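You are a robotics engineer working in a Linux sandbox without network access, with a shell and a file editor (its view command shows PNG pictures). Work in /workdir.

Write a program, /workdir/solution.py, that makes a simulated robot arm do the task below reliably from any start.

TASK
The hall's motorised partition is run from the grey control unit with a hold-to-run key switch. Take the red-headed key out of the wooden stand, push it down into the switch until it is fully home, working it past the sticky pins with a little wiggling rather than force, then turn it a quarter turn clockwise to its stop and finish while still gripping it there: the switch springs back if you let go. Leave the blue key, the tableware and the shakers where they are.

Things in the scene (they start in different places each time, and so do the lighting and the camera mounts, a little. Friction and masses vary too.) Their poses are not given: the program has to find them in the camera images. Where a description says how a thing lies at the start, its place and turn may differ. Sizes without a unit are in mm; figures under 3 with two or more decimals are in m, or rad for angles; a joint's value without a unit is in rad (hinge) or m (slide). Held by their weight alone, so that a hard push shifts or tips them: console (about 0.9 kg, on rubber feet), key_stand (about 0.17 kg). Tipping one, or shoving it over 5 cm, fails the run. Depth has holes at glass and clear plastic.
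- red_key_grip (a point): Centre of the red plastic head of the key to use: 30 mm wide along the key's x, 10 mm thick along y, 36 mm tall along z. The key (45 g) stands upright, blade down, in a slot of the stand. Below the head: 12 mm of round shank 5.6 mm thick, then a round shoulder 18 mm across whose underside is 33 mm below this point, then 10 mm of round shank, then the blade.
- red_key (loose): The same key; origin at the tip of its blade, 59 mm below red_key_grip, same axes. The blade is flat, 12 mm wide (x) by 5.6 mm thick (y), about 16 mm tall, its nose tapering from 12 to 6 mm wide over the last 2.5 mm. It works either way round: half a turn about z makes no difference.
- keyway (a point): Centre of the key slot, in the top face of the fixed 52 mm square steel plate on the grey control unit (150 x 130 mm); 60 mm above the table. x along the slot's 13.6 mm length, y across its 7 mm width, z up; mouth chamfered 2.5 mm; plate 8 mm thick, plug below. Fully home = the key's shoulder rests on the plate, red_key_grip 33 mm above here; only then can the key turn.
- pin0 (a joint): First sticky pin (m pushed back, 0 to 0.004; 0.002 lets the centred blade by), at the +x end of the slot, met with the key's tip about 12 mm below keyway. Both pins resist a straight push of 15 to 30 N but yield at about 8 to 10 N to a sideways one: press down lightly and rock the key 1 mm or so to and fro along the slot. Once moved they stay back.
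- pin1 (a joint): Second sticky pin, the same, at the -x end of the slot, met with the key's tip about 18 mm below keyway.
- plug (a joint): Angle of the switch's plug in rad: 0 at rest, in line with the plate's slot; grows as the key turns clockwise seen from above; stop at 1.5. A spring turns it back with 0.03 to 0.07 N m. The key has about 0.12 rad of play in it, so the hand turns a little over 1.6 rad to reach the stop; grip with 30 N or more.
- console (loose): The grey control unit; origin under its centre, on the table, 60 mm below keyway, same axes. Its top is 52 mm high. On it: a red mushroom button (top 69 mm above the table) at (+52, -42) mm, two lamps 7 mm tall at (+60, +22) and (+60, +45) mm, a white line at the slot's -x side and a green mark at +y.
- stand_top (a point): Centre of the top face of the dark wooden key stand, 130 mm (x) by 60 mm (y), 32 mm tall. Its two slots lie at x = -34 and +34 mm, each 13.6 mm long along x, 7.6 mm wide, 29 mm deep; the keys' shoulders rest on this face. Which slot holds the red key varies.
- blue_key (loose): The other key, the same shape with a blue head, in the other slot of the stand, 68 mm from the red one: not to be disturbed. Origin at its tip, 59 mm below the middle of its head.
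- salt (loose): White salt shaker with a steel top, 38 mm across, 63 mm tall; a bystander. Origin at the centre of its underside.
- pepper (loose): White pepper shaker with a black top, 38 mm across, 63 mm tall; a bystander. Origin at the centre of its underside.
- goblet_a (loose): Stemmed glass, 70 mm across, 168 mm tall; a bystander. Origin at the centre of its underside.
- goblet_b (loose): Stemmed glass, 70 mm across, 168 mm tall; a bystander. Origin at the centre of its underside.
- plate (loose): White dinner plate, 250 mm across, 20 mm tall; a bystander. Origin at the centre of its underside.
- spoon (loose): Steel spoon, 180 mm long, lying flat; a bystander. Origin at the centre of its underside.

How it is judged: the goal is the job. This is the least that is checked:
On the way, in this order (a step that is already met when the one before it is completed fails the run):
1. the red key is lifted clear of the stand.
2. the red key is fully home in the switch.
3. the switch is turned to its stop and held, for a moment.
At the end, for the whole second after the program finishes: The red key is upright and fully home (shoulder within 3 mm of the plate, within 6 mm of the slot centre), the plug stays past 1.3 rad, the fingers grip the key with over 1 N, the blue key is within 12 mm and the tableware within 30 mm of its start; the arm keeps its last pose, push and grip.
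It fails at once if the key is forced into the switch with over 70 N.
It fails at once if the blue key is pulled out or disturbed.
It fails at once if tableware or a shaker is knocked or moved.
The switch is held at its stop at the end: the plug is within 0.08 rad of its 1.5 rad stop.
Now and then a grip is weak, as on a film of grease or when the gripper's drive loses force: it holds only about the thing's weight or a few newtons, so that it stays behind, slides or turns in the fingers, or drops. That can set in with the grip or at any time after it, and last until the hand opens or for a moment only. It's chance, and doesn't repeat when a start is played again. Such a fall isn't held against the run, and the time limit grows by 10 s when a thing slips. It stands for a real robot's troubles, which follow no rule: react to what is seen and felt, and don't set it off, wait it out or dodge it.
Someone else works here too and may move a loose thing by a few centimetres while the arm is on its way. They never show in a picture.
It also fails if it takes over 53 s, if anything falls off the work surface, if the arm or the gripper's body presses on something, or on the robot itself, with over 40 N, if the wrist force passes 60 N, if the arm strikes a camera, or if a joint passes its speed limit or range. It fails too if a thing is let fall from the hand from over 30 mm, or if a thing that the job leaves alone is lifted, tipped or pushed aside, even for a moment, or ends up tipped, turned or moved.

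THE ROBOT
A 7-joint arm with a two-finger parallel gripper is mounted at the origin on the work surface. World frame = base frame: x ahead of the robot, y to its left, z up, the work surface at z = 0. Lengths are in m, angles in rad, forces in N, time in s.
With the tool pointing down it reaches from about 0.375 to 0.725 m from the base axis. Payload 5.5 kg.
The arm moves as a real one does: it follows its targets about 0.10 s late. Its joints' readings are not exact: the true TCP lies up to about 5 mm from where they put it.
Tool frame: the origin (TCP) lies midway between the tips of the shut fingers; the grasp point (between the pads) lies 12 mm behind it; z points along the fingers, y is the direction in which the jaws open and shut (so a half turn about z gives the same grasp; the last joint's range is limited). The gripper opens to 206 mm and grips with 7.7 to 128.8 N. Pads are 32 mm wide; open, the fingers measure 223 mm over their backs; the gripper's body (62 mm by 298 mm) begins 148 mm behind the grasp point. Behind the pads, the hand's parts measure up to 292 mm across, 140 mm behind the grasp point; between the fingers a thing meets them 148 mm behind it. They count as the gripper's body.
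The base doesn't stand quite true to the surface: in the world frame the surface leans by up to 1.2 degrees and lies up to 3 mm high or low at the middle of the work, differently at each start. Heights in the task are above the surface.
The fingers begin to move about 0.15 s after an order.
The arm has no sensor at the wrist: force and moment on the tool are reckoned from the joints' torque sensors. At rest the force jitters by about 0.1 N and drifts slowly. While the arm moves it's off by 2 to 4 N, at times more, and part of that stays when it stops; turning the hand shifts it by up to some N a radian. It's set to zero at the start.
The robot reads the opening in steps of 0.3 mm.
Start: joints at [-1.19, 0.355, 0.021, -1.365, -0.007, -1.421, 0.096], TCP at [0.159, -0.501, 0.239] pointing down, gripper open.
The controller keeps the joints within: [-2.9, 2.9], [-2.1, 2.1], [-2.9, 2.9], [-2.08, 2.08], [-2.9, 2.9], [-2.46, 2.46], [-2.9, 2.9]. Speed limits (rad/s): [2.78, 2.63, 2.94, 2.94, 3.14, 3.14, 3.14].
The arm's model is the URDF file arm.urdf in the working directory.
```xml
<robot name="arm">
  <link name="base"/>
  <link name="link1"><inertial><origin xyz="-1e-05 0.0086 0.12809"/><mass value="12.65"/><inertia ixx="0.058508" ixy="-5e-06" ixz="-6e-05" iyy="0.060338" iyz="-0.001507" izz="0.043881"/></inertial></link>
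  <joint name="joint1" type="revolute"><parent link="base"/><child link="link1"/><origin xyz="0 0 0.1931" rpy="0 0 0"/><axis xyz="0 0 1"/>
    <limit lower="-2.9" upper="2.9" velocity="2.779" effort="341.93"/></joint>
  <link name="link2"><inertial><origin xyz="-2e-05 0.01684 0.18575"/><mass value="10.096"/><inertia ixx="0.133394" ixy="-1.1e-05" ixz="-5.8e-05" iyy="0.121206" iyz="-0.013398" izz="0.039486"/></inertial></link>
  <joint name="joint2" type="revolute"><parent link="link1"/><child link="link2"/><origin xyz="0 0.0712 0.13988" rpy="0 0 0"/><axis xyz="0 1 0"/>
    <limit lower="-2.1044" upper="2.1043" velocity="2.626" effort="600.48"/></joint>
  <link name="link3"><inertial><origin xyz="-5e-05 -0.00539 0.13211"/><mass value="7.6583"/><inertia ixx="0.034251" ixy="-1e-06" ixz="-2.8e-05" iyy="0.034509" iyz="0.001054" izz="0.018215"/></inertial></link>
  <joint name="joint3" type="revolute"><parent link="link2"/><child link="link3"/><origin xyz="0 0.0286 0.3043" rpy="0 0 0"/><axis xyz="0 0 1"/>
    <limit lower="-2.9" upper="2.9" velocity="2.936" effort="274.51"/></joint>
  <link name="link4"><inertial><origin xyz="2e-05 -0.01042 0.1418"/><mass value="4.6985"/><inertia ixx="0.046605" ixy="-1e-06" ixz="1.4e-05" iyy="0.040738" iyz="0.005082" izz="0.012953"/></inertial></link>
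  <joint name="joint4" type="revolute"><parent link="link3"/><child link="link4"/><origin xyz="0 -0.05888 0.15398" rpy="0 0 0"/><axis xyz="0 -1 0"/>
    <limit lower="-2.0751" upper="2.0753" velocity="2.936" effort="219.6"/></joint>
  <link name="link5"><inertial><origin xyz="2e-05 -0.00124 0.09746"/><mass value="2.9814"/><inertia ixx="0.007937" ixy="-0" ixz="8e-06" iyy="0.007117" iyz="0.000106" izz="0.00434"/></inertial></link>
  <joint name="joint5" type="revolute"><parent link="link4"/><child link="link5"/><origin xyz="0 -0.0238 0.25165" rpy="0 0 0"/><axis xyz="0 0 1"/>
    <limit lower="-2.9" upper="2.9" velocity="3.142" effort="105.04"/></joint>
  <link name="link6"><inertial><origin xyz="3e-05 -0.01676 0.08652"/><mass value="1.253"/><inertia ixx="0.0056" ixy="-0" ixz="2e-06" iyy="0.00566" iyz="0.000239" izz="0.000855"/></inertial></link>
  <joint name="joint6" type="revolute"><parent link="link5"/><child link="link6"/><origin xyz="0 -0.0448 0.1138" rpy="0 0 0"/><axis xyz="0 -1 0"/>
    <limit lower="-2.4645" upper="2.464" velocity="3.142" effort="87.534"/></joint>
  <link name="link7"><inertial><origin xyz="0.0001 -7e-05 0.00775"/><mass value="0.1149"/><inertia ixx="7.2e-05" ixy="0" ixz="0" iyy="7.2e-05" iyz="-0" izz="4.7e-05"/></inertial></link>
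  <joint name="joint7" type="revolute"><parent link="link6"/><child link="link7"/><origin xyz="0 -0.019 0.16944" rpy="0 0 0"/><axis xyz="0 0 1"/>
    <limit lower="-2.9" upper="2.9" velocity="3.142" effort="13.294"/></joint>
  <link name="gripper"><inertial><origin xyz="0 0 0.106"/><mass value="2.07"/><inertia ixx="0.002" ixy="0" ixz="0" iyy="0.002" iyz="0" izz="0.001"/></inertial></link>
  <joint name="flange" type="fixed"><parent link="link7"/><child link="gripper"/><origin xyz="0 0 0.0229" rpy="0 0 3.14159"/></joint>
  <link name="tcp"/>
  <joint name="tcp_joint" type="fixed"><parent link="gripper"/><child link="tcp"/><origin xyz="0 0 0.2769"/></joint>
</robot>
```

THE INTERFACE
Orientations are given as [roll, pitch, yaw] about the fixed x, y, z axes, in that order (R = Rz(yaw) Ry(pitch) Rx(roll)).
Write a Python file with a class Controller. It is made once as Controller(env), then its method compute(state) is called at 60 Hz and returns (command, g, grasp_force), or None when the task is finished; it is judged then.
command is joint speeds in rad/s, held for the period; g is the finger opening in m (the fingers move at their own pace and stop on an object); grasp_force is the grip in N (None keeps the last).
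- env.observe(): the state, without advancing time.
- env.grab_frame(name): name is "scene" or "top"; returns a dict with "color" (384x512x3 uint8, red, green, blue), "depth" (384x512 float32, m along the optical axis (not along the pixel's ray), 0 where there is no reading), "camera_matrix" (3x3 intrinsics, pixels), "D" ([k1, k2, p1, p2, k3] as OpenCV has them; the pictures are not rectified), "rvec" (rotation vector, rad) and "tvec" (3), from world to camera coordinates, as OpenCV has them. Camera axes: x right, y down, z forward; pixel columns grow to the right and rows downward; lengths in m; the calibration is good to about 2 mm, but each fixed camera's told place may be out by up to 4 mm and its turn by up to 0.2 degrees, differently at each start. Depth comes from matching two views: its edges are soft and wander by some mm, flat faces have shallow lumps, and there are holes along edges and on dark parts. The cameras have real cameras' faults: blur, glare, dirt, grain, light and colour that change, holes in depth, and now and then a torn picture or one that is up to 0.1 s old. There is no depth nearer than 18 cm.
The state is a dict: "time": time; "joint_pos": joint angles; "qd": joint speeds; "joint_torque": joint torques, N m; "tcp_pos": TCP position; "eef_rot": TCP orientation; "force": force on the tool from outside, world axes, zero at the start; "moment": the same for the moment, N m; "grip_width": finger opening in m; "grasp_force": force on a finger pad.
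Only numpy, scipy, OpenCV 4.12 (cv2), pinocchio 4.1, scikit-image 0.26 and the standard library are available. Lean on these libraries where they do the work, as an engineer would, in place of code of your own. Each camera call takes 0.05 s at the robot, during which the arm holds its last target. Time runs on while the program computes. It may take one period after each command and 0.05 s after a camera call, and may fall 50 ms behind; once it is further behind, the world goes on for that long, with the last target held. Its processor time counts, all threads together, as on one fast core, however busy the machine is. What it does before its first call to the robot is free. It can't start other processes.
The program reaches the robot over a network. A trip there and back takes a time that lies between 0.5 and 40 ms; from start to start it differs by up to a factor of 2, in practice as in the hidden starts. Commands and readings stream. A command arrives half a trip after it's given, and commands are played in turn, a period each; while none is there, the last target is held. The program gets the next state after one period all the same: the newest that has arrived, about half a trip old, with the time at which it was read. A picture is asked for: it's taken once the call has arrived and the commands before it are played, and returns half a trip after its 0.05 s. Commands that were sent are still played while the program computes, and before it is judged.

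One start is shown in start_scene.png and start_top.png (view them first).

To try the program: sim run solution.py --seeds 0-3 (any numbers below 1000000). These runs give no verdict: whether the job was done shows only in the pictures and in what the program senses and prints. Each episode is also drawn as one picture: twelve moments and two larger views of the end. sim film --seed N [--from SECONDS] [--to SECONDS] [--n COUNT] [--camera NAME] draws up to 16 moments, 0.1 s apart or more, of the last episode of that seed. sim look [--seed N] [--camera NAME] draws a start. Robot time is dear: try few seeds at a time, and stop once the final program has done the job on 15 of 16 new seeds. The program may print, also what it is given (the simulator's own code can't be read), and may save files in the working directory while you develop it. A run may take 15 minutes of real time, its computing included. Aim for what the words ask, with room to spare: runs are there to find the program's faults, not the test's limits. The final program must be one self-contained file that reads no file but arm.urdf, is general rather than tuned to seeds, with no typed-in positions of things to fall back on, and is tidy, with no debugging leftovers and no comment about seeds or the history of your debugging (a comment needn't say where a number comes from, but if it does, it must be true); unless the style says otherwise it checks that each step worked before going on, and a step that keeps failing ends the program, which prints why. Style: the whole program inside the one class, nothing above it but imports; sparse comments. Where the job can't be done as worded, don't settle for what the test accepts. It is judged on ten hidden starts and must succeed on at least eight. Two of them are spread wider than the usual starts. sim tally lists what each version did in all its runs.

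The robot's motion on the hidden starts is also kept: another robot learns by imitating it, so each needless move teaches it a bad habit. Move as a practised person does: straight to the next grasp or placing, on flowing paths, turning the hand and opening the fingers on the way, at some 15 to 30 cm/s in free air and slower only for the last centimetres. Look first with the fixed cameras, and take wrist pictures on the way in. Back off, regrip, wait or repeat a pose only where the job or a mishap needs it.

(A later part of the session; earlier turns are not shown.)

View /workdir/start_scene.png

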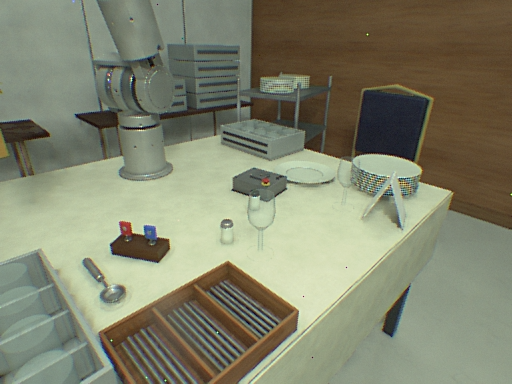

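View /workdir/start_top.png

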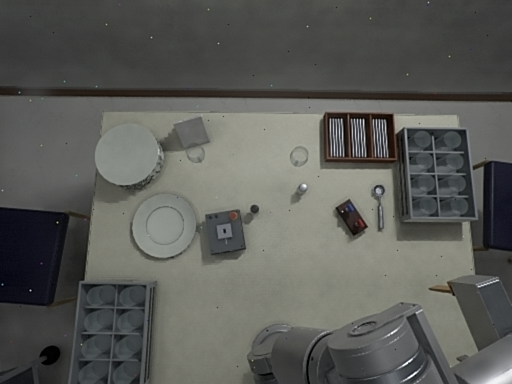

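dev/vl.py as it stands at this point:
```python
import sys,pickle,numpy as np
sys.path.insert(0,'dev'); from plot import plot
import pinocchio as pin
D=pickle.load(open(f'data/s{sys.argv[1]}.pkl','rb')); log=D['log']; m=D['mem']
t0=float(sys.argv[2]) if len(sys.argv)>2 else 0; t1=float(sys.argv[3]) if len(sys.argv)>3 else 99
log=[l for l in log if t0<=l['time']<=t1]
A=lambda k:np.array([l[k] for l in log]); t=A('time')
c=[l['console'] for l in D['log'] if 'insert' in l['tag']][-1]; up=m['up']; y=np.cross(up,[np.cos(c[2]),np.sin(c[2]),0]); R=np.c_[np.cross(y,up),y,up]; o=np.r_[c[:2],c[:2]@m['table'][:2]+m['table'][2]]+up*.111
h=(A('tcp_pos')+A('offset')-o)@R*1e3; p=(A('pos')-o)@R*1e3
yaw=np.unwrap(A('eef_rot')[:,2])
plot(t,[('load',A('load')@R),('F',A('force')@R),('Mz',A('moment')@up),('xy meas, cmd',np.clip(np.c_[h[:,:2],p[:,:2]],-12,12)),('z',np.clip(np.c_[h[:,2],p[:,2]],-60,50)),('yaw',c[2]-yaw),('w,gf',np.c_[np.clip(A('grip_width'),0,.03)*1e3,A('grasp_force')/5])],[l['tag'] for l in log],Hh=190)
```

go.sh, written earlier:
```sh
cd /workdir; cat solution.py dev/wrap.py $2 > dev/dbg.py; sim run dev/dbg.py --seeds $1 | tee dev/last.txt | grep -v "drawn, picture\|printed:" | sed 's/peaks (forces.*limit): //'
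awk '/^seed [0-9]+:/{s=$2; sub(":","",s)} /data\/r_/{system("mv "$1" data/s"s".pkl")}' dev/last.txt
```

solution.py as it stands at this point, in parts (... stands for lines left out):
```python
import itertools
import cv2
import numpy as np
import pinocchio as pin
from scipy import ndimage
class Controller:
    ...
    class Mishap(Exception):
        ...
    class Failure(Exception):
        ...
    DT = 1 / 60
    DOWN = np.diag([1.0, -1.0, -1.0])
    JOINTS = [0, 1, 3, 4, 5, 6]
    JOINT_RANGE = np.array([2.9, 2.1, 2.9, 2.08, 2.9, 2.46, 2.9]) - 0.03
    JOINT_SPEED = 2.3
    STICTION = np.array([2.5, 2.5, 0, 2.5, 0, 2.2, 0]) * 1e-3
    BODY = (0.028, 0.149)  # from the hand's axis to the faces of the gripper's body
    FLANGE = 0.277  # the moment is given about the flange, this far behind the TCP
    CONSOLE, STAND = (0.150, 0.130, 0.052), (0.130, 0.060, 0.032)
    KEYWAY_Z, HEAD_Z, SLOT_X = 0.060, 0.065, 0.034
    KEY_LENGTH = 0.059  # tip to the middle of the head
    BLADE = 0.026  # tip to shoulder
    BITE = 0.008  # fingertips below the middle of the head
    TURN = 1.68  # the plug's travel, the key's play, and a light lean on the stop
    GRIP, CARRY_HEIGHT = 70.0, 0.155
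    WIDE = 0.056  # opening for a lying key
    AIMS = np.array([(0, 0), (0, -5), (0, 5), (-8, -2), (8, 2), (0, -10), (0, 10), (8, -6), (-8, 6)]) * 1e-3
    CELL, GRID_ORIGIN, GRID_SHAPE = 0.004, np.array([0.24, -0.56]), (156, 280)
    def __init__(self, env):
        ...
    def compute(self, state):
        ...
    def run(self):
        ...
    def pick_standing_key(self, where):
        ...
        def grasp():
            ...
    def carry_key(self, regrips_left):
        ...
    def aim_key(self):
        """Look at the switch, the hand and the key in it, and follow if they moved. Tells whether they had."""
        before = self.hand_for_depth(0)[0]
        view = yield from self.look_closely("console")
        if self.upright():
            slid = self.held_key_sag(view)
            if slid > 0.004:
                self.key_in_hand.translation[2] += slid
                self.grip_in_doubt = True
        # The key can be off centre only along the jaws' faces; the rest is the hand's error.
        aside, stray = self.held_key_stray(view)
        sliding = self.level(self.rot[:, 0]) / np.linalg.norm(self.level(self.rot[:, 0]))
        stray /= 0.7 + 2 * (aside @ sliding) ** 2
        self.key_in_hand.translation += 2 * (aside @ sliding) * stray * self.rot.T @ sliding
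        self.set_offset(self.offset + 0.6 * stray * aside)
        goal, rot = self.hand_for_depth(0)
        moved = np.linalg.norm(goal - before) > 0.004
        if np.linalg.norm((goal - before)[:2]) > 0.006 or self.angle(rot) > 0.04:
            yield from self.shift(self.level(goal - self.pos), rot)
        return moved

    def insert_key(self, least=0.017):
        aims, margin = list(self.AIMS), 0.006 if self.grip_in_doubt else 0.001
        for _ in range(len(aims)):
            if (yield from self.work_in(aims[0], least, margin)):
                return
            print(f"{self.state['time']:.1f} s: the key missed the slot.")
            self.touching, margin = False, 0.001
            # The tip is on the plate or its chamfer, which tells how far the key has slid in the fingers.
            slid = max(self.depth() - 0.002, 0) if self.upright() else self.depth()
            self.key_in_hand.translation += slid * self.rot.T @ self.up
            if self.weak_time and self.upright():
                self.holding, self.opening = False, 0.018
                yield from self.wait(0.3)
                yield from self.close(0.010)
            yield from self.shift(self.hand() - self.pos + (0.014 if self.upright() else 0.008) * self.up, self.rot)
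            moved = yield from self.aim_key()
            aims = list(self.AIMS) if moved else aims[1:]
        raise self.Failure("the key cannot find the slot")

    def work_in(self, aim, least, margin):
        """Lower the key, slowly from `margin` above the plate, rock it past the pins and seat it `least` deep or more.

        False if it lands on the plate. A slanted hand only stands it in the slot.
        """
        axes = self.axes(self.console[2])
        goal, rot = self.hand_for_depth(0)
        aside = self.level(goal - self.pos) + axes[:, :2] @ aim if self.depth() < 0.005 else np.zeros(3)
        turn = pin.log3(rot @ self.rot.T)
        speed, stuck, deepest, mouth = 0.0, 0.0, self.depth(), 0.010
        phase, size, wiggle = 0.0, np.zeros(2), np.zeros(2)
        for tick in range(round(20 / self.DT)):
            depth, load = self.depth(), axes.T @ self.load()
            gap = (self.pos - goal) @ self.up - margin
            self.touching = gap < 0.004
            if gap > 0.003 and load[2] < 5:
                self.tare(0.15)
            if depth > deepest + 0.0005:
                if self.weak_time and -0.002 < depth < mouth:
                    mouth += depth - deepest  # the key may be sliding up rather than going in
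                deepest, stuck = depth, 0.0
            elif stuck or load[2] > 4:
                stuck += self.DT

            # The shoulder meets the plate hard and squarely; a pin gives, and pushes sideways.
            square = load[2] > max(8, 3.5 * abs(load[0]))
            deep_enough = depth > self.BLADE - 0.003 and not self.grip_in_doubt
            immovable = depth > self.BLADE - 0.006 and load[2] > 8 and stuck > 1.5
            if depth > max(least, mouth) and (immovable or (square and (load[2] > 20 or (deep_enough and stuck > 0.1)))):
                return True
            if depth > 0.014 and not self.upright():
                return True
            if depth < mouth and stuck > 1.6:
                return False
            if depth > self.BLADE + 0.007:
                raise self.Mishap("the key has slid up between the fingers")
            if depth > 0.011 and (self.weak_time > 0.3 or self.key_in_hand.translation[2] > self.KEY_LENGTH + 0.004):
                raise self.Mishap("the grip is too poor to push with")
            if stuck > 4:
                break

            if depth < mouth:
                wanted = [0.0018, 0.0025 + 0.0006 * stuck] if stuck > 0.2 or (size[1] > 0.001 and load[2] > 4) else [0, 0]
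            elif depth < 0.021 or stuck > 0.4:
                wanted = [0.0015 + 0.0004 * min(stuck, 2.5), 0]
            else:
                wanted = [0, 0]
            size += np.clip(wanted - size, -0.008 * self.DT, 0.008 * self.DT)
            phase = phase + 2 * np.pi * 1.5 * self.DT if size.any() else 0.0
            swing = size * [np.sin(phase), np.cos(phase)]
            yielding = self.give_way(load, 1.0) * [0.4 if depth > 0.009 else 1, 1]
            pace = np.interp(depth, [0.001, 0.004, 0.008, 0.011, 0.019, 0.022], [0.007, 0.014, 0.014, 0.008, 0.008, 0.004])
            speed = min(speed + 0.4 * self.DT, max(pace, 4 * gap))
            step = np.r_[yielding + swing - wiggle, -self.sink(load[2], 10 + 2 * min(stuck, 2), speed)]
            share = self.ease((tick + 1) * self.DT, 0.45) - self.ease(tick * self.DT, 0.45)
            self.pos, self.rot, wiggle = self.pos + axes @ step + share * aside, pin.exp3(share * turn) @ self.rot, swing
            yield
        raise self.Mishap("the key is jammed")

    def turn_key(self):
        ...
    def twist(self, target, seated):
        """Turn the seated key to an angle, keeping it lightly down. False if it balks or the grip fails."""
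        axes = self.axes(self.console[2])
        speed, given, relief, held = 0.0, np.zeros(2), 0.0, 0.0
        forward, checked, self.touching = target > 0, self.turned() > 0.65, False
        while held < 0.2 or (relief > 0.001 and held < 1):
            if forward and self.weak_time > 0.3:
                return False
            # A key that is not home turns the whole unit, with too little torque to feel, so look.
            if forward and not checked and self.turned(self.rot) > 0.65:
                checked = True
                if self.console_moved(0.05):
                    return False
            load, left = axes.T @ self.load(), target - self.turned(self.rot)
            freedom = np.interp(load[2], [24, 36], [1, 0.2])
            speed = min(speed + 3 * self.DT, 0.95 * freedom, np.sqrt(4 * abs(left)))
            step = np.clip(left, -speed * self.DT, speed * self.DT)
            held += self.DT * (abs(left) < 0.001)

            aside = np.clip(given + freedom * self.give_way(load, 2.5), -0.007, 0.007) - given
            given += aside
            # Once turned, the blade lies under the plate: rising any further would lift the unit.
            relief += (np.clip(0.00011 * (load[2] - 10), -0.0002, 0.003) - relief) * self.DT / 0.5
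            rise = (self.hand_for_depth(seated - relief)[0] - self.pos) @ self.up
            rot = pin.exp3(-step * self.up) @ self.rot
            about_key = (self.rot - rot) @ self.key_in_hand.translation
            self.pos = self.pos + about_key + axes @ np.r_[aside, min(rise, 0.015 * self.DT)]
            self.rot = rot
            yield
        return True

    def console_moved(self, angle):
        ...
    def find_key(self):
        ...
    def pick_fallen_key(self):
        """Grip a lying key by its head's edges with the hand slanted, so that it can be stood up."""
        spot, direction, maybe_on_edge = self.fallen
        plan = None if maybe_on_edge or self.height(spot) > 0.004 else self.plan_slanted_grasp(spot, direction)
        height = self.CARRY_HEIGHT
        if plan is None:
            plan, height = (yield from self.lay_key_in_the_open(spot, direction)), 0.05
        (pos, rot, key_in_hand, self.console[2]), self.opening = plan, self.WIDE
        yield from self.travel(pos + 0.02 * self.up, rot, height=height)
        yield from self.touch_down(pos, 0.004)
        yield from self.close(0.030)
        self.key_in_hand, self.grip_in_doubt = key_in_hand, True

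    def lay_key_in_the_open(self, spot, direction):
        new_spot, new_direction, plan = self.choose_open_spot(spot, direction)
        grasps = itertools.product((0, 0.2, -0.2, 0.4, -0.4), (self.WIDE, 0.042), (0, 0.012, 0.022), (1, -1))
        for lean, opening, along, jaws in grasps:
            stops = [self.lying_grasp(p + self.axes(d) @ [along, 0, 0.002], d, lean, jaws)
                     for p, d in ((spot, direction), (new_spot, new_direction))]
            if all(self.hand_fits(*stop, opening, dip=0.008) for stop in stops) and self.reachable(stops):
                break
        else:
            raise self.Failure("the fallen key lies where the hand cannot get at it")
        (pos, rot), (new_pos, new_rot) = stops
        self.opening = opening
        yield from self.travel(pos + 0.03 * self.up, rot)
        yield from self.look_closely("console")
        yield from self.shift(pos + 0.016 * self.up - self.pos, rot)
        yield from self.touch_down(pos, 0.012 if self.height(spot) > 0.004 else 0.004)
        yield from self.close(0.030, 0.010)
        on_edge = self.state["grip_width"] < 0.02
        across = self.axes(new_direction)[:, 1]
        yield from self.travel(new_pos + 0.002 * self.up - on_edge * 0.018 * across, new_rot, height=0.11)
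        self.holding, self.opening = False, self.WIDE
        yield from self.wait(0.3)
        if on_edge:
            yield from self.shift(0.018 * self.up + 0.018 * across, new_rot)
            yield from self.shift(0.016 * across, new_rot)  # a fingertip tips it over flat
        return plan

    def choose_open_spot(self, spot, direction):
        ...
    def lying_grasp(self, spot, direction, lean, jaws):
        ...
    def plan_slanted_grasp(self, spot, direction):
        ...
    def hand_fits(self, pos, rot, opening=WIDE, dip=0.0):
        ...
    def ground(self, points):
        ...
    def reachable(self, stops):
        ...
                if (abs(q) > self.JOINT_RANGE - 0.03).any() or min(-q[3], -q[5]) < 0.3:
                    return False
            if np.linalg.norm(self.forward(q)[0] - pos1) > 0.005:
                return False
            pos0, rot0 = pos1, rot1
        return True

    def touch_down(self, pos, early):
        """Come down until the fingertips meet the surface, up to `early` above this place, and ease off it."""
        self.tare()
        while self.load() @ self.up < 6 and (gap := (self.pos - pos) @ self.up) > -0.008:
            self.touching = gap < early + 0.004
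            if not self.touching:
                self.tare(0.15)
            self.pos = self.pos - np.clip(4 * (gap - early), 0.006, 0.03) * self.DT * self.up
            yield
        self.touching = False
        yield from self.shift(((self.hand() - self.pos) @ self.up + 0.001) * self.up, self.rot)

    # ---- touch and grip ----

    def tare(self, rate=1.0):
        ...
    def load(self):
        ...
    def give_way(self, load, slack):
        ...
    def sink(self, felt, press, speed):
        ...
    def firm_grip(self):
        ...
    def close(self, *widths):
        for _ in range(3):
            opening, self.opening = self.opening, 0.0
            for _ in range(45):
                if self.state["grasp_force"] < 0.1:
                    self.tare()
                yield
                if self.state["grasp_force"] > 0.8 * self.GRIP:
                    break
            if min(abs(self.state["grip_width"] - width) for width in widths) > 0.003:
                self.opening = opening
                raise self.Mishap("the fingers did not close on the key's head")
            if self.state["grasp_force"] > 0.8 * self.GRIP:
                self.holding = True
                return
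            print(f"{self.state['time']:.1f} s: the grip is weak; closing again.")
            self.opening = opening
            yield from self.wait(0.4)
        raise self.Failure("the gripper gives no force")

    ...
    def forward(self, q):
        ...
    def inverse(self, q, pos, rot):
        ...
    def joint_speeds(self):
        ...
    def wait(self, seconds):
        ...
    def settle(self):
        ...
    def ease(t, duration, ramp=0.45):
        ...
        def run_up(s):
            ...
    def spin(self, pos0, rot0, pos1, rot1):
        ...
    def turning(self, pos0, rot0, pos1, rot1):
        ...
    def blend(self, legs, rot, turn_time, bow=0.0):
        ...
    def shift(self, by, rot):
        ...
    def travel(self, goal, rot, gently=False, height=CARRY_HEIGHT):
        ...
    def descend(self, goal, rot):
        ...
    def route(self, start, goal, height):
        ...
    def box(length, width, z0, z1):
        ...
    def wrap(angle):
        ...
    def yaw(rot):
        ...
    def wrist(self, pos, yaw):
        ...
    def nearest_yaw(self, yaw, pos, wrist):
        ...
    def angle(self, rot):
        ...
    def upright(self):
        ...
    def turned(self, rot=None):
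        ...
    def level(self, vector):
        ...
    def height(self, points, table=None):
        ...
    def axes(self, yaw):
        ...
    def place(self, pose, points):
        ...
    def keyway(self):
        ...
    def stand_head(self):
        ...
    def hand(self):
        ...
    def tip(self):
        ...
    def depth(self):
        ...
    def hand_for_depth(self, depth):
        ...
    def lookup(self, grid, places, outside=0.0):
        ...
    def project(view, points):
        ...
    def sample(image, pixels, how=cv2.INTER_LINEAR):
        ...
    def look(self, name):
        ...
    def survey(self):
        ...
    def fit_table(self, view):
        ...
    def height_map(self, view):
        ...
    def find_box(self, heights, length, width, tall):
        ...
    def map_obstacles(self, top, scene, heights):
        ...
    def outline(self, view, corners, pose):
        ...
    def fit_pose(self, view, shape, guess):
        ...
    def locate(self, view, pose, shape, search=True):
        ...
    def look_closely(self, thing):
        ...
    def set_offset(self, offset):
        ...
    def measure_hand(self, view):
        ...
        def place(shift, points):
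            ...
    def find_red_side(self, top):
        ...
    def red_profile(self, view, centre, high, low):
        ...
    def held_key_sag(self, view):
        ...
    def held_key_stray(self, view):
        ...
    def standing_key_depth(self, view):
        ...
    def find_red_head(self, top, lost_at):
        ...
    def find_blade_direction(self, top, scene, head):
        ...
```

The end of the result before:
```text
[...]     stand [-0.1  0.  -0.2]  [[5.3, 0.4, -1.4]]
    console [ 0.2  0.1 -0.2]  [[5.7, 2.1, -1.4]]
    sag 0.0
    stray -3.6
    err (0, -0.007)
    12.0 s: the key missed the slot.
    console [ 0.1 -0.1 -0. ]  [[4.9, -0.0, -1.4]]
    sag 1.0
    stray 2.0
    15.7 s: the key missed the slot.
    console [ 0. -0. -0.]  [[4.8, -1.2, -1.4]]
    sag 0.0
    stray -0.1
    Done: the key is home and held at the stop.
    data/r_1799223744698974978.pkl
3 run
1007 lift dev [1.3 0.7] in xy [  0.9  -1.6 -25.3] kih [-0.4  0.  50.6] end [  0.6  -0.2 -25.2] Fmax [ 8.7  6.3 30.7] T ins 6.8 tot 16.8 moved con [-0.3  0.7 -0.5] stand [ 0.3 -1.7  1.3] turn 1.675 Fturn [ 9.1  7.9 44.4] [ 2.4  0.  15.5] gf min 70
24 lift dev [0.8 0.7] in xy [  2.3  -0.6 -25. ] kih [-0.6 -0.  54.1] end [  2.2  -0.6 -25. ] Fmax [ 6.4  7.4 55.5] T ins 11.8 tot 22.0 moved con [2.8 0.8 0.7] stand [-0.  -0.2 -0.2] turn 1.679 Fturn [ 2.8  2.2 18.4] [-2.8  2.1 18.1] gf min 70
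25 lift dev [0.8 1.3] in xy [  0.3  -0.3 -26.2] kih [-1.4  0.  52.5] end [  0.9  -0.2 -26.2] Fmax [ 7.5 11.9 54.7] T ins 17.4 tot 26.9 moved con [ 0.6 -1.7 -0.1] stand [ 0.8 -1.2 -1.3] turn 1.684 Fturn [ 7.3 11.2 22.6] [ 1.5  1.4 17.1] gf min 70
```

```bash
cd /workdir && python dev/vl.py 25 8 21; sim film --seed 1007 --from 8.4 --to 16.6 --n 16; python - <<'E'
import cv2,numpy as np,glob,os
b=cv2.imread(max(glob.glob('pics/part_*_1007.png'),key=os.path.getmtime))
t=[cv2.resize(b[r*225+80:r*225+135,c*300+120:c*300+180],None,fx=6,fy=5,interpolation=cv2.INTER_CUBIC) for r in range(4) for c in range(4)]
cv2.imwrite('pics/y.png',np.vstack([np.hstack(t[i:i+4]) for i in range(0,16,4)]))
E
```

View /workdir/pics/p.png

View /workdir/pics/y.png

```text
picture: /workdir/pics/part_5_1007.png
```

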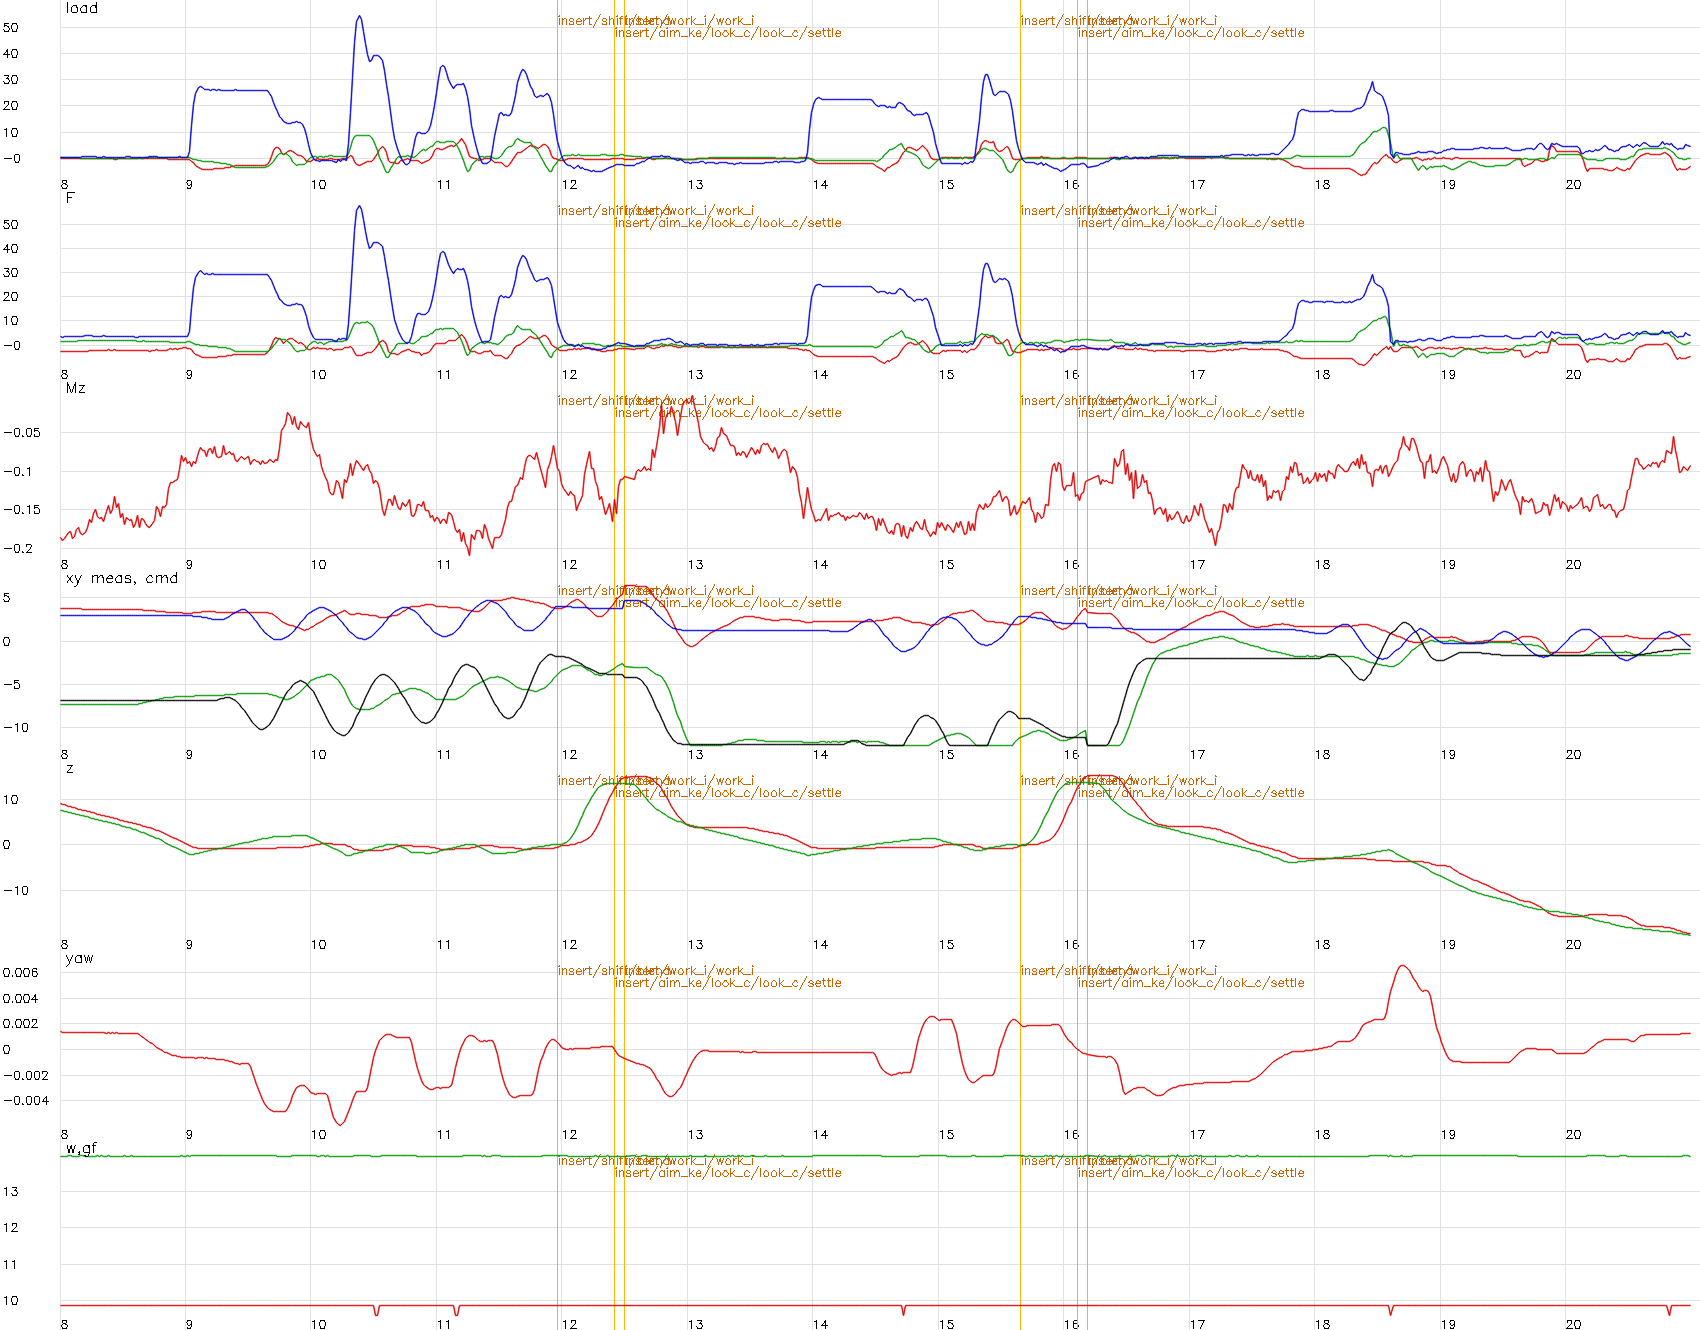

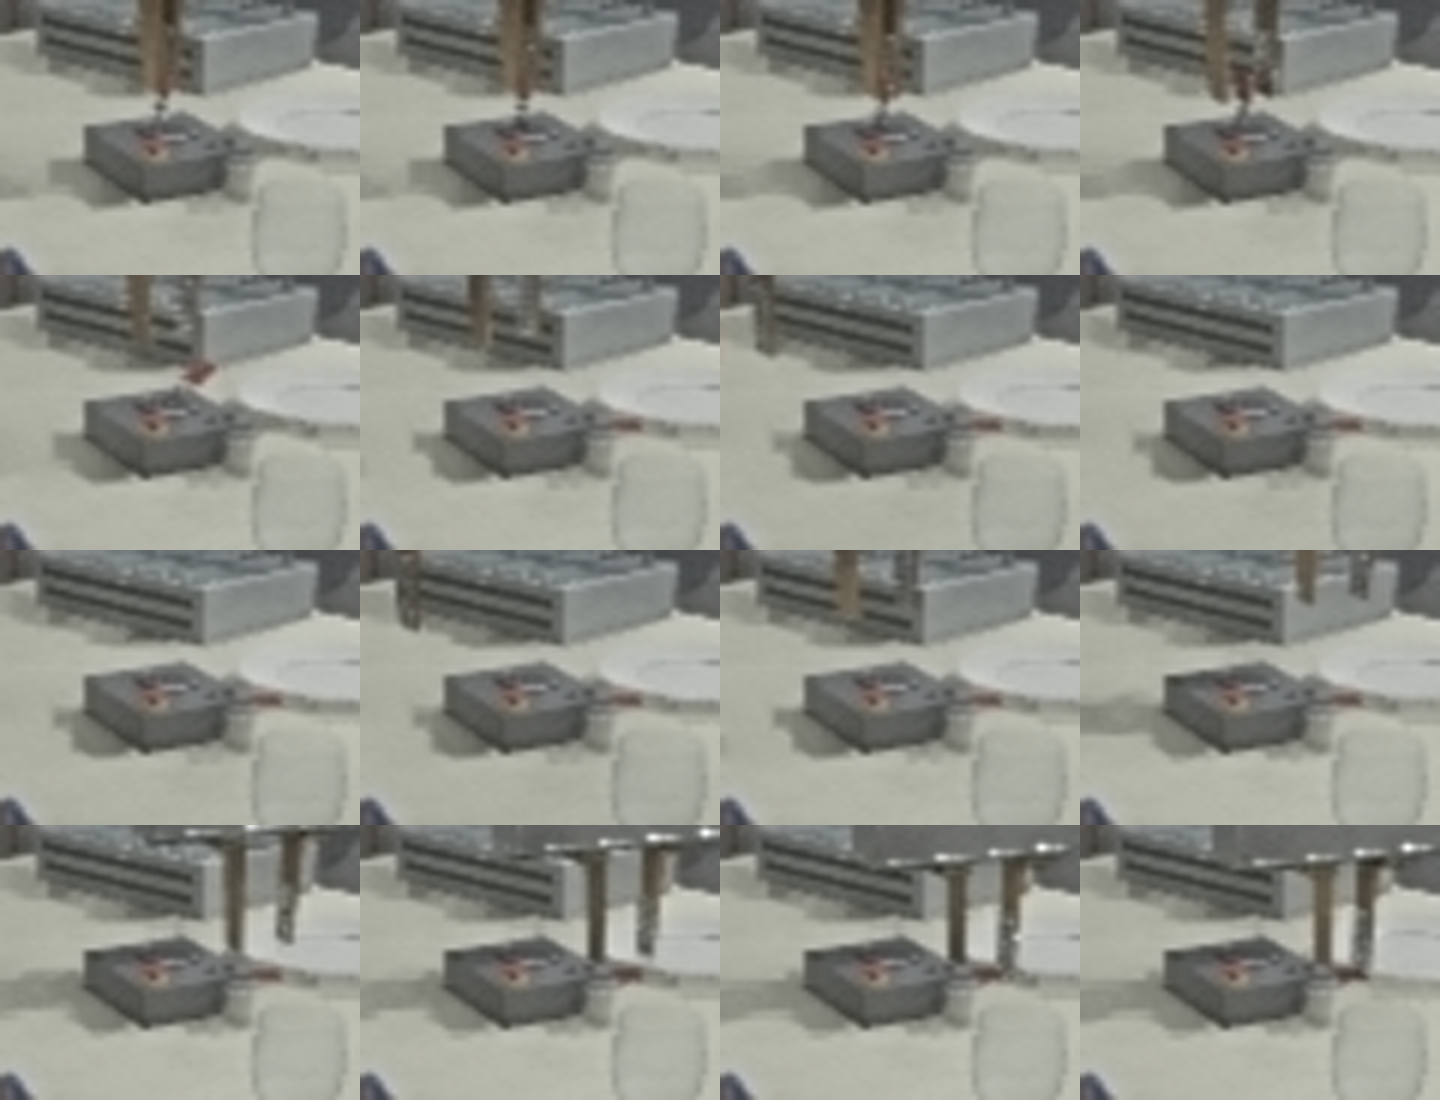

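```bash
cd /workdir && python - <<'E'
exec(open('dev/ed.py').read())
a=s.index('    def insert_key(self'); b=s.index('        axes = self.axes(self.console[2])\n        goal, rot = self.hand_for_depth(0)\n        aside')
s=s[:a]+'''    def insert_key(self, least=0.017):
        aims, margin = list(self.AIMS), 0.006 if self.grip_in_doubt else 0.001
        for _ in range(len(aims)):
            outcome = yield from self.work_in(aims[0], least, margin)
            if outcome == "in":
                return
            print(f"{self.state['time']:.1f} s: {outcome}.")
            self.touching, margin = False, 0.001
            if self.weak_time and self.upright():
                self.holding, self.opening = False, 0.018
                yield from self.wait(0.2)
                yield from self.close(0.010)
                self.follow_sag(self.look("scene"))
                continue
            # The tip is on the plate or its chamfer, which tells how far the key has slid in the fingers.
            slid = max(self.depth() - 0.002, 0) if self.upright() else self.depth()
            self.key_in_hand.translation += slid * self.rot.T @ self.up
            yield from self.shift(self.hand() - self.pos + (0.014 if self.upright() else 0.008) * self.up, self.rot)
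            moved = yield from self.aim_key()
            aims = list(self.AIMS) if moved else aims[1:]
        raise self.Failure("the key cannot be got into the slot")

    def work_in(self, aim, least, margin):
        """Lower the key, slowly from `margin` above the plate, rock it past the pins and seat it `least` deep or more.

        Returns "in", or what went wrong. A slanted hand only stands the key in the slot.
        """
'''+s[b:]
rep('''            if depth > deepest + 0.0005:
                if self.weak_time and -0.002 < depth < mouth:
                    mouth += depth - deepest  # the key may be sliding up rather than going in
''','''            if self.weak_time > 0.03 and self.upright() and (stuck or depth > 0.002):
                return "the grip is too weak to push with"
            if depth > deepest + 0.0005:
''')
rep('''            if depth > max(least, mouth) and (immovable or (square and (load[2] > 20 or (deep_enough and stuck > 0.1)))):
                return True
            if depth > 0.014 and not self.upright():
                return True
            if depth < mouth and stuck > 1.6:
                return False
''','''            if depth > least and (immovable or (square and (load[2] > 20 or (deep_enough and stuck > 0.1)))):
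                return "in"
            if depth > 0.014 and not self.upright():
                return "in"
            if depth < self.MOUTH and stuck > 1.6:
                return "the key missed the slot"
''')
rep('''            if depth > 0.011 and (self.weak_time > 0.3 or self.key_in_hand.translation[2] > self.KEY_LENGTH + 0.004):
                raise self.Mishap("the grip is too poor to push with")
''','''            if depth > self.MOUTH and self.key_in_hand.translation[2] > self.KEY_LENGTH + 0.001:
                raise self.Mishap("the fingers hold too little of the key's head")
''')
rep("speed, stuck, deepest, mouth = 0.0, 0.0, self.depth(), 0.010","speed, stuck, deepest = 0.0, 0.0, self.depth()")
rep("            if depth < mouth:\n","            if depth < self.MOUTH:\n")
rep("[0.4 if depth > 0.009 else 1, 1]","[0.4 if depth > self.MOUTH else 1, 1]")
rep('''[0.007, 0.014, 0.014, 0.008, 0.008, 0.004])
            speed = min(speed + 0.4 * self.DT, max(pace, 4 * gap))
''','''[0.007, 0.011, 0.011, 0.008, 0.008, 0.004])
            speed = min(speed + 0.4 * self.DT, 0.003 if stuck > 0.3 else max(pace, 4 * gap))
''')
rep('''    BITE = ''','''    MOUTH = 0.010  # a key that stalls above this depth has not reached the pins
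    BITE = ''')
rep('''            slid = self.held_key_sag(view)
            if slid > 0.004:
                self.key_in_hand.translation[2] += slid
                self.grip_in_doubt = True
''','''            self.follow_sag(view)
''')
rep('''    def insert_key(self''','''    def follow_sag(self, view):
        sag = self.held_key_sag(view)
        if sag > 0.004:
            self.key_in_hand.translation[2] += sag
            self.grip_in_doubt = True

    def insert_key(self''')
rep('''            self.opening = opening
            yield from self.wait(0.4)''','''            self.opening = max(opening, 0.025)
            yield from self.wait(0.4)''')
rep('''    def touch_down(self, pos, early):
        """Come down until the fingertips meet the surface, up to `early` above this place, and ease off it."""
        self.tare()
        while self.load() @ self.up < 6 and (gap := (self.pos - pos) @ self.up) > -0.008:
            self.touching = gap < early + 0.004
            if not self.touching:
                self.tare(0.15)
            self.pos = self.pos - np.clip(4 * (gap - early), 0.006, 0.03) * self.DT * self.up
            yield
''','''    def touch_down(self, pos):
        """Creep down until the fingertips meet the surface near this place, and ease off it."""
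        yield from self.settle()
        self.tare()
        self.touching = True
        while self.load() @ self.up < 6 and (self.pos - pos) @ self.up > -0.008:
            self.tare(0.02)
            self.pos = self.pos - 0.007 * self.DT * self.up
            yield
''')
rep('''self.travel(pos + 0.02 * self.up, rot, height=height)
        yield from self.touch_down(pos, 0.004)''','''self.travel(pos + 0.012 * self.up, rot, height=height)
        yield from self.touch_down(pos)''')
rep("self.touch_down(pos, 0.012 if self.height(spot) > 0.004 else 0.004)","self.touch_down(pos)")
save()
E
cat > dev/fake.py <<'E'

Logged = Controller
class Controller(Logged):
    def compute(s, st):
        if 'work_i' in s.tagname() and not hasattr(s,'weak'):
            d=s.depth()
            if s.mode==0 and d>-.02 or s.mode==1 and s.load()[2]>8 and st['time']>s.t0+2.2 or s.mode==2 and d>.017: s.weak=True; print('fake weak',s.mode,round(d*1e3))
        if getattr(s,'weak',0):
            if st['grip_width']>.012: s.weak=False
            else: st=dict(st,grasp_force=25.)
        return Logged.compute(s,st)
    def work_in(s, aim, least, margin):
        if not hasattr(s,'mode'): s.mode=MODE; s.t0=s.state['time']
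        return (yield from Logged.work_in(s, aim+[0,-.006*(s.mode==1)], least, margin))
LIMIT=45
E
for m in 0 1 2; do (cat dev/fake.py; echo "MODE=$m") > dev/f.py; bash dev/go.sh $((26+m)) dev/f.py; done; python dev/sum.py 26 27 28
```

```text
seed 26: ran (17.37 s, 0.18 s of it while the program computed)
  {'wrist_N': 39.11, 'joint_speed': 0.3}
    stand [ 0.1 -0.5 -0.1]  [[7.2, 5.9, -1.2]]
    console [-0.7 -0.4  0.1]  [[4.4, 3.8, -1.1]]
    sag 0.0
    stray -0.1
    fake weak 0 -19
    8.3 s: the grip is too weak to push with.
    sag 8.0
    Done: the key is home and held at the stop.
    data/r_1799223853898295453.pkl
1 run
seed 27: ran (20.92 s, 0.22 s of it while the program computed)
  {'wrist_N': 36.32, 'joint_speed': 0.3}
    stand [-0. -0. -0.]  [[5.7, 3.7, -3.0]]
    console [-0.   0.1 -0.2]  [[3.3, 3.9, -3.0]]
    sag -1.0
    stray -0.4
    fake weak 1 2
    9.5 s: the grip is too weak to push with.
    sag -2.0
    Done: the key is home and held at the stop.
    data/r_1799223883763417874.pkl
1 run
seed 28: ran (18.98 s, 0.21 s of it while the program computed)
  {'wrist_N': 37.28, 'joint_speed': 0.41}
    stand [-0.  -0.  -0.1]  [[4.2, 7.1, -2.9]]
    console [-0.  -0.   0.1]  [[5.6, 10.0, -2.9]]
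    sag -1.0
    stray -6.1
    fake weak 2 17
    11.1 s: the grip is too weak to push with.
    sag 4.0
    Done: the key is home and held at the stop.
    data/r_1799223911758205848.pkl
1 run
26 lift dev [0.9 1. ] in xy [  2.1   0.  -14.9] kih [-0.5  0.  58.8] end [  0.9  -2.1 -15. ] Fmax [ 6.   2.1 18.4] T ins 5.9 tot 15.9 moved con [ 0.4 -0.  -0. ] stand [-0.7 -1.5  1.9] turn 1.675 Fturn [ 5.   8.4 41.1] [-0.6 -2.5 21.8] gf min 0
27 lift dev [1.3 0.8] in xy [  1.   -4.8 -28.5] kih [-0.4  0.  50.5] end [  1.4  -4.4 -28.4] Fmax [ 6.   8.7 37.4] T ins 9.7 tot 19.4 moved con [ 1.6 -3.  -0. ] stand [ 0.3 -0.9  1.1] turn 1.684 Fturn [ 7.3  8.9 39.7] [-3.6  1.9 14.1] gf min 0
28 lift dev [0.7 1. ] in xy [  4.9   0.2 -26. ] kih [-5.1  0.  50.6] end [  1.7  -3.  -26. ] Fmax [ 5.4  3.8 19.2] T ins 6.7 tot 17.5 moved con [ 1.6 -0.7 -0.2] stand [ 0.9 -1.1  1.5] turn 1.677 Fturn [ 5.6  9.  37.3] [-0.8  2.8 26.2] gf min 0
```

```bash
cd /workdir && sed -n '/def aim_key/,/def turn_key/p' solution.py; awk 'length>130' solution.py; md5sum solution.py; sim run solution.py --seeds 2000-2005 | grep -v "printed:\|drawn" | sed 's/peaks (forces.*limit): //'
```

```text
    def aim_key(self):
        """Look at the switch, the hand and the key in it, and follow if they moved. Tells whether they had."""
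        before = self.hand_for_depth(0)[0]
        view = yield from self.look_closely("console")
        if self.upright():
            self.follow_sag(view)
        # The key can be off centre only along the jaws' faces; the rest is the hand's error.
        aside, stray = self.held_key_stray(view)
        sliding = self.level(self.rot[:, 0]) / np.linalg.norm(self.level(self.rot[:, 0]))
        stray /= 0.7 + 2 * (aside @ sliding) ** 2
        self.key_in_hand.translation += 2 * (aside @ sliding) * stray * self.rot.T @ sliding
        self.set_offset(self.offset + 0.6 * stray * aside)
        goal, rot = self.hand_for_depth(0)
        moved = np.linalg.norm(goal - before) > 0.004
        if np.linalg.norm((goal - before)[:2]) > 0.006 or self.angle(rot) > 0.04:
            yield from self.shift(self.level(goal - self.pos), rot)
        return moved

    def follow_sag(self, view):
        sag = self.held_key_sag(view)
        if sag > 0.004:
            self.key_in_hand.translation[2] += sag
            self.grip_in_doubt = True

    def insert_key(self, least=0.017):
        aims, margin = list(self.AIMS), 0.006 if self.grip_in_doubt else 0.001
        for _ in range(len(aims)):
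            outcome = yield from self.work_in(aims[0], least, margin)
            if outcome == "in":
                return
            print(f"{self.state['time']:.1f} s: {outcome}.")
            self.touching, margin = False, 0.001
            if self.weak_time and self.upright():
                self.holding, self.opening = False, 0.018
                yield from self.wait(0.2)
                yield from self.close(0.010)
                self.follow_sag(self.look("scene"))
                continue
            # The tip is on the plate or its chamfer, which tells how far the key has slid in the fingers.
            slid = max(self.depth() - 0.002, 0) if self.upright() else self.depth()
            self.key_in_hand.translation += slid * self.rot.T @ self.up
            yield from self.shift(self.hand() - self.pos + (0.014 if self.upright() else 0.008) * self.up, self.rot)
            moved = yield from self.aim_key()
            aims = list(self.AIMS) if moved else aims[1:]
        raise self.Failure("the key cannot be got into the slot")

    def work_in(self, aim, least, margin):
        """Lower the key, slowly from `margin` above the plate, rock it past the pins and seat it `least` deep or more.

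        Returns "in", or what went wrong. A slanted hand only stands the key in the slot.
        """
        axes = self.axes(self.console[2])
        goal, rot = self.hand_for_depth(0)
        aside = self.level(goal - self.pos) + axes[:, :2] @ aim if self.depth() < 0.005 else np.zeros(3)
        turn = pin.log3(rot @ self.rot.T)
        speed, stuck, deepest = 0.0, 0.0, self.depth()
        phase, size, wiggle = 0.0, np.zeros(2), np.zeros(2)
        for tick in range(round(20 / self.DT)):
            depth, load = self.depth(), axes.T @ self.load()
            gap = (self.pos - goal) @ self.up - margin
            self.touching = gap < 0.004
            if gap > 0.003 and load[2] < 5:
                self.tare(0.15)
            if self.weak_time > 0.03 and self.upright() and (stuck or depth > 0.002):
                return "the grip is too weak to push with"
            if depth > deepest + 0.0005:
                deepest, stuck = depth, 0.0
            elif stuck or load[2] > 4:
                stuck += self.DT

            # The shoulder meets the plate hard and squarely; a pin gives, and pushes sideways.
            square = load[2] > max(8, 3.5 * abs(load[0]))
            deep_enough = depth > self.BLADE - 0.003 and not self.grip_in_doubt
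            immovable = depth > self.BLADE - 0.006 and load[2] > 8 and stuck > 1.5
            if depth > least and (immovable or (square and (load[2] > 20 or (deep_enough and stuck > 0.1)))):
                return "in"
            if depth > 0.014 and not self.upright():
                return "in"
            if depth < self.MOUTH and stuck > 1.6:
                return "the key missed the slot"
            if depth > self.BLADE + 0.007:
                raise self.Mishap("the key has slid up between the fingers")
            if depth > self.MOUTH and self.key_in_hand.translation[2] > self.KEY_LENGTH + 0.001:
                raise self.Mishap("the fingers hold too little of the key's head")
            if stuck > 4:
                break

            if depth < self.MOUTH:
                wanted = [0.0018, 0.0025 + 0.0006 * stuck] if stuck > 0.2 or (size[1] > 0.001 and load[2] > 4) else [0, 0]
            elif depth < 0.021 or stuck > 0.4:
                wanted = [0.0015 + 0.0004 * min(stuck, 2.5), 0]
            else:
                wanted = [0, 0]
            size += np.clip(wanted - size, -0.008 * self.DT, 0.008 * self.DT)
            phase = phase + 2 * np.pi * 1.5 * self.DT if size.any() else 0.0
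            swing = size * [np.sin(phase), np.cos(phase)]
            yielding = self.give_way(load, 1.0) * [0.4 if depth > self.MOUTH else 1, 1]
            pace = np.interp(depth, [0.001, 0.004, 0.008, 0.011, 0.019, 0.022], [0.007, 0.011, 0.011, 0.008, 0.008, 0.004])
            speed = min(speed + 0.4 * self.DT, 0.003 if stuck > 0.3 else max(pace, 4 * gap))
            step = np.r_[yielding + swing - wiggle, -self.sink(load[2], 10 + 2 * min(stuck, 2), speed)]
            share = self.ease((tick + 1) * self.DT, 0.45) - self.ease(tick * self.DT, 0.45)
            self.pos, self.rot, wiggle = self.pos + axes @ step + share * aside, pin.exp3(share * turn) @ self.rot, swing
            yield
        raise self.Mishap("the key is jammed")

    def turn_key(self):
90a91e95cd07cb207fb3123f780c7f53  solution.py
seed 2000: ran (17.34 s, 0.16 s of it while the program computed)
  {'wrist_N': 38.77, 'joint_speed': 0.3}
    Done: the key is home and held at the stop.
seed 2001: ran (20.47 s, 0.17 s of it while the program computed)
  {'wrist_N': 24.0, 'joint_speed': 0.31}
    Done: the key is home and held at the stop.
seed 2002: ran (15.97 s, 0.17 s of it while the program computed)
  {'wrist_N': 23.75, 'joint_speed': 0.3}
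    Done: the key is home and held at the stop.
seed 2003: ran (17.53 s, 0.17 s of it while the program computed)
  {'wrist_N': 17.71, 'joint_speed': 0.31}
    Done: the key is home and held at the stop.
seed 2004: ran (18.7 s, 0.15 s of it while the program computed)
  {'wrist_N': 32.76, 'joint_speed': 0.3}
    Done: the key is home and held at the stop.
seed 2005: ran (22.26 s, 0.13 s of it while the program computed)
  {'wrist_N': 30.59, 'joint_speed': 0.31}
    11.6 s: the key missed the slot.
    Done: the key is home and held at the stop.
6 run
```

```bash
cd /workdir && sim run solution.py --seeds 2006-2010 | grep -v "printed:\|drawn" | sed 's/peaks (forces.*limit): //'
```

```text
seed 2006: ran (17.07 s, 0.17 s of it while the program computed)
  {'wrist_N': 30.48, 'joint_speed': 0.3}
    Done: the key is home and held at the stop.
seed 2007: ran (16.79 s, 0.17 s of it while the program computed)
  {'wrist_N': 22.27, 'joint_speed': 0.3}
    Done: the key is home and held at the stop.
seed 2008: ran (17.89 s, 0.17 s of it while the program computed)
  {'wrist_N': 18.83, 'joint_speed': 0.41}
    Done: the key is home and held at the stop.
seed 2009: ran (18.63 s, 0.17 s of it while the program computed)
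  {'wrist_N': 27.72, 'joint_speed': 0.3}
    Done: the key is home and held at the stop.
seed 2010: ran (18.3 s, 0.15 s of it while the program computed)
  {'wrist_N': 15.12, 'joint_speed': 0.33}
    Done: the key is home and held at the stop.
5 run
```

```bash
cd /workdir && sim run solution.py --seeds 2011-2015 | grep -v "printed:\|drawn" | sed 's/peaks (forces.*limit): //'; sim tally | tail -4; python - <<'E'
import cv2,numpy as np,glob
t=[]
for sd in range(2000,2016):
    a=cv2.imread(sorted(glob.glob(f'pics/film_*_{sd}.png'))[-1])
    s0=cv2.resize(a[:225,:300],(600,450),interpolation=cv2.INTER_CUBIC)[150:320,190:410]; e=a[675:,600:][150:320,190:410]
    im=cv2.resize(np.hstack([s0,e]),None,fx=1.1,fy=1.1,interpolation=cv2.INTER_CUBIC); cv2.putText(im,str(sd),(4,16),0,.6,(0,255,255),2); t.append(im)
cv2.imwrite('pics/y.png',np.vstack([np.hstack(t[i:i+4]) for i in range(0,16,4)]))
E
```

View /workdir/pics/y.png

```text
seed 2011: ran (16.25 s, 0.17 s of it while the program computed)
  {'wrist_N': 22.75, 'joint_speed': 0.51}
    Done: the key is home and held at the stop.
seed 2012: ran (18.39 s, 0.17 s of it while the program computed)
  {'wrist_N': 26.31, 'joint_speed': 0.3}
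    Done: the key is home and held at the stop.
seed 2013: ran (17.57 s, 0.17 s of it while the program computed)
  {'wrist_N': 25.83, 'joint_speed': 0.3}
    Done: the key is home and held at the stop.
seed 2014: ran (17.5 s, 0.17 s of it while the program computed)
  {'wrist_N': 28.21, 'joint_speed': 0.32}
    Done: the key is home and held at the stop.
seed 2015: ran (18.58 s, 0.15 s of it while the program computed)
  {'wrist_N': 23.15, 'joint_speed': 0.31}
    4.9 s: the grip failed with the key still in the stand; closing again.
    Done: the key is home and held at the stop.
5 run
version 21, dev/dbg.py: 1 runs, on seeds 26; peak wrist force 39 N, highest fall 0 mm, largest shift of a thing to be left alone 0 mm
version 22, dev/dbg.py: 1 runs, on seeds 27; peak wrist force 36 N, highest fall 0 mm, largest shift of a thing to be left alone 1 mm
version 23, dev/dbg.py: 1 runs, on seeds 28; peak wrist force 37 N, highest fall 0 mm, largest shift of a thing to be left alone 1 mm
version 24, solution.py as it stands: 16 runs, on seeds 2000-2015; peak wrist force 39 N, highest fall 1 mm, largest shift of a thing to be left alone 1 mm
```

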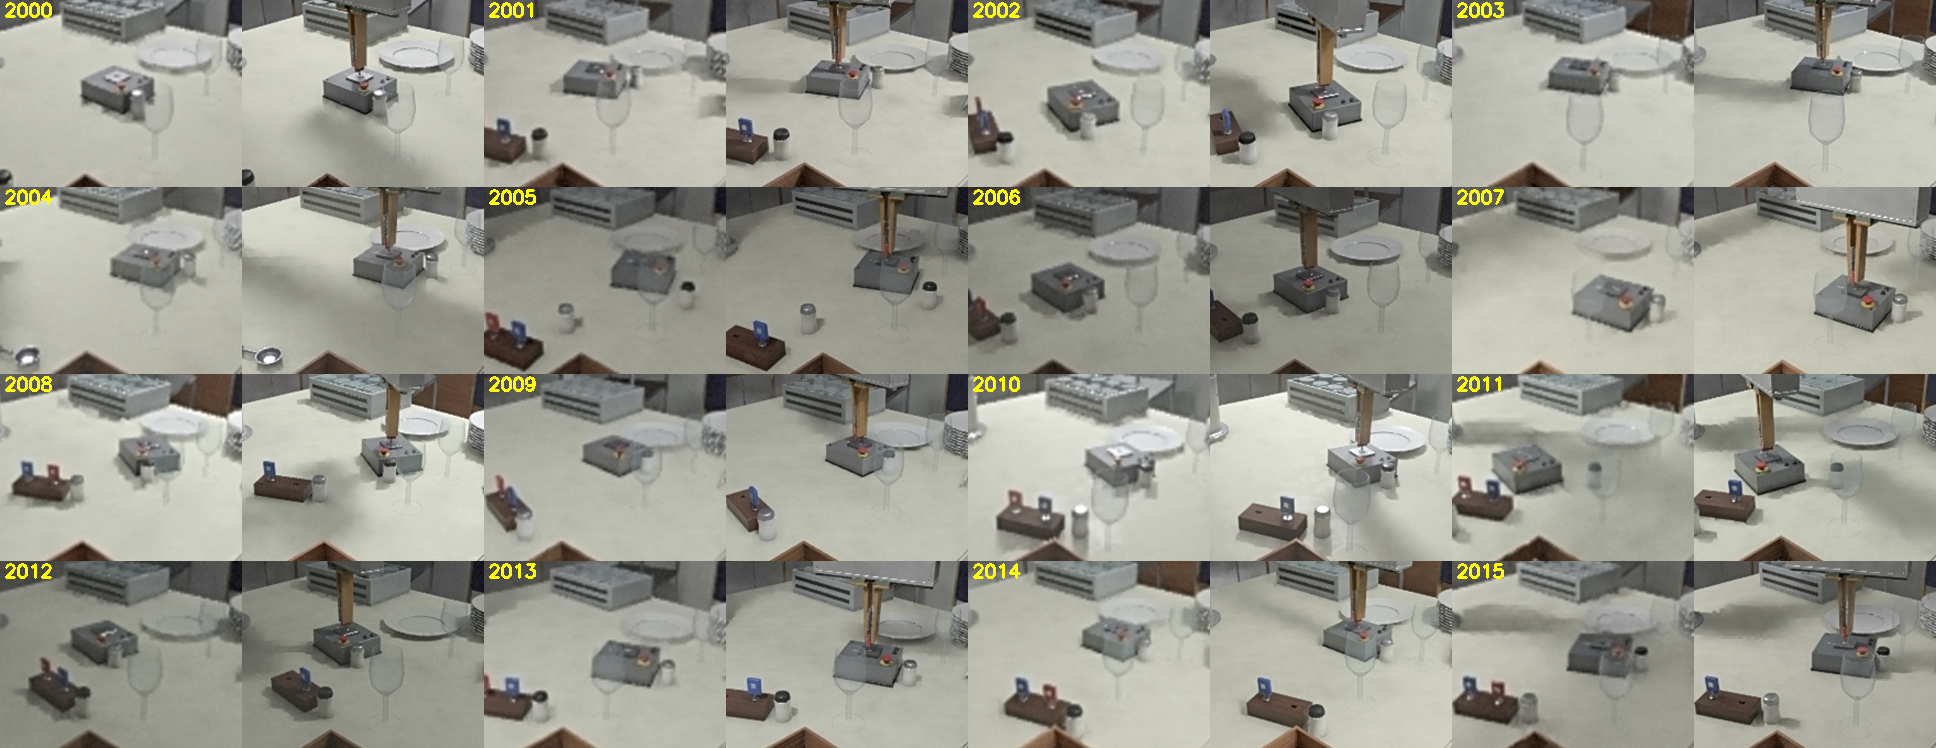

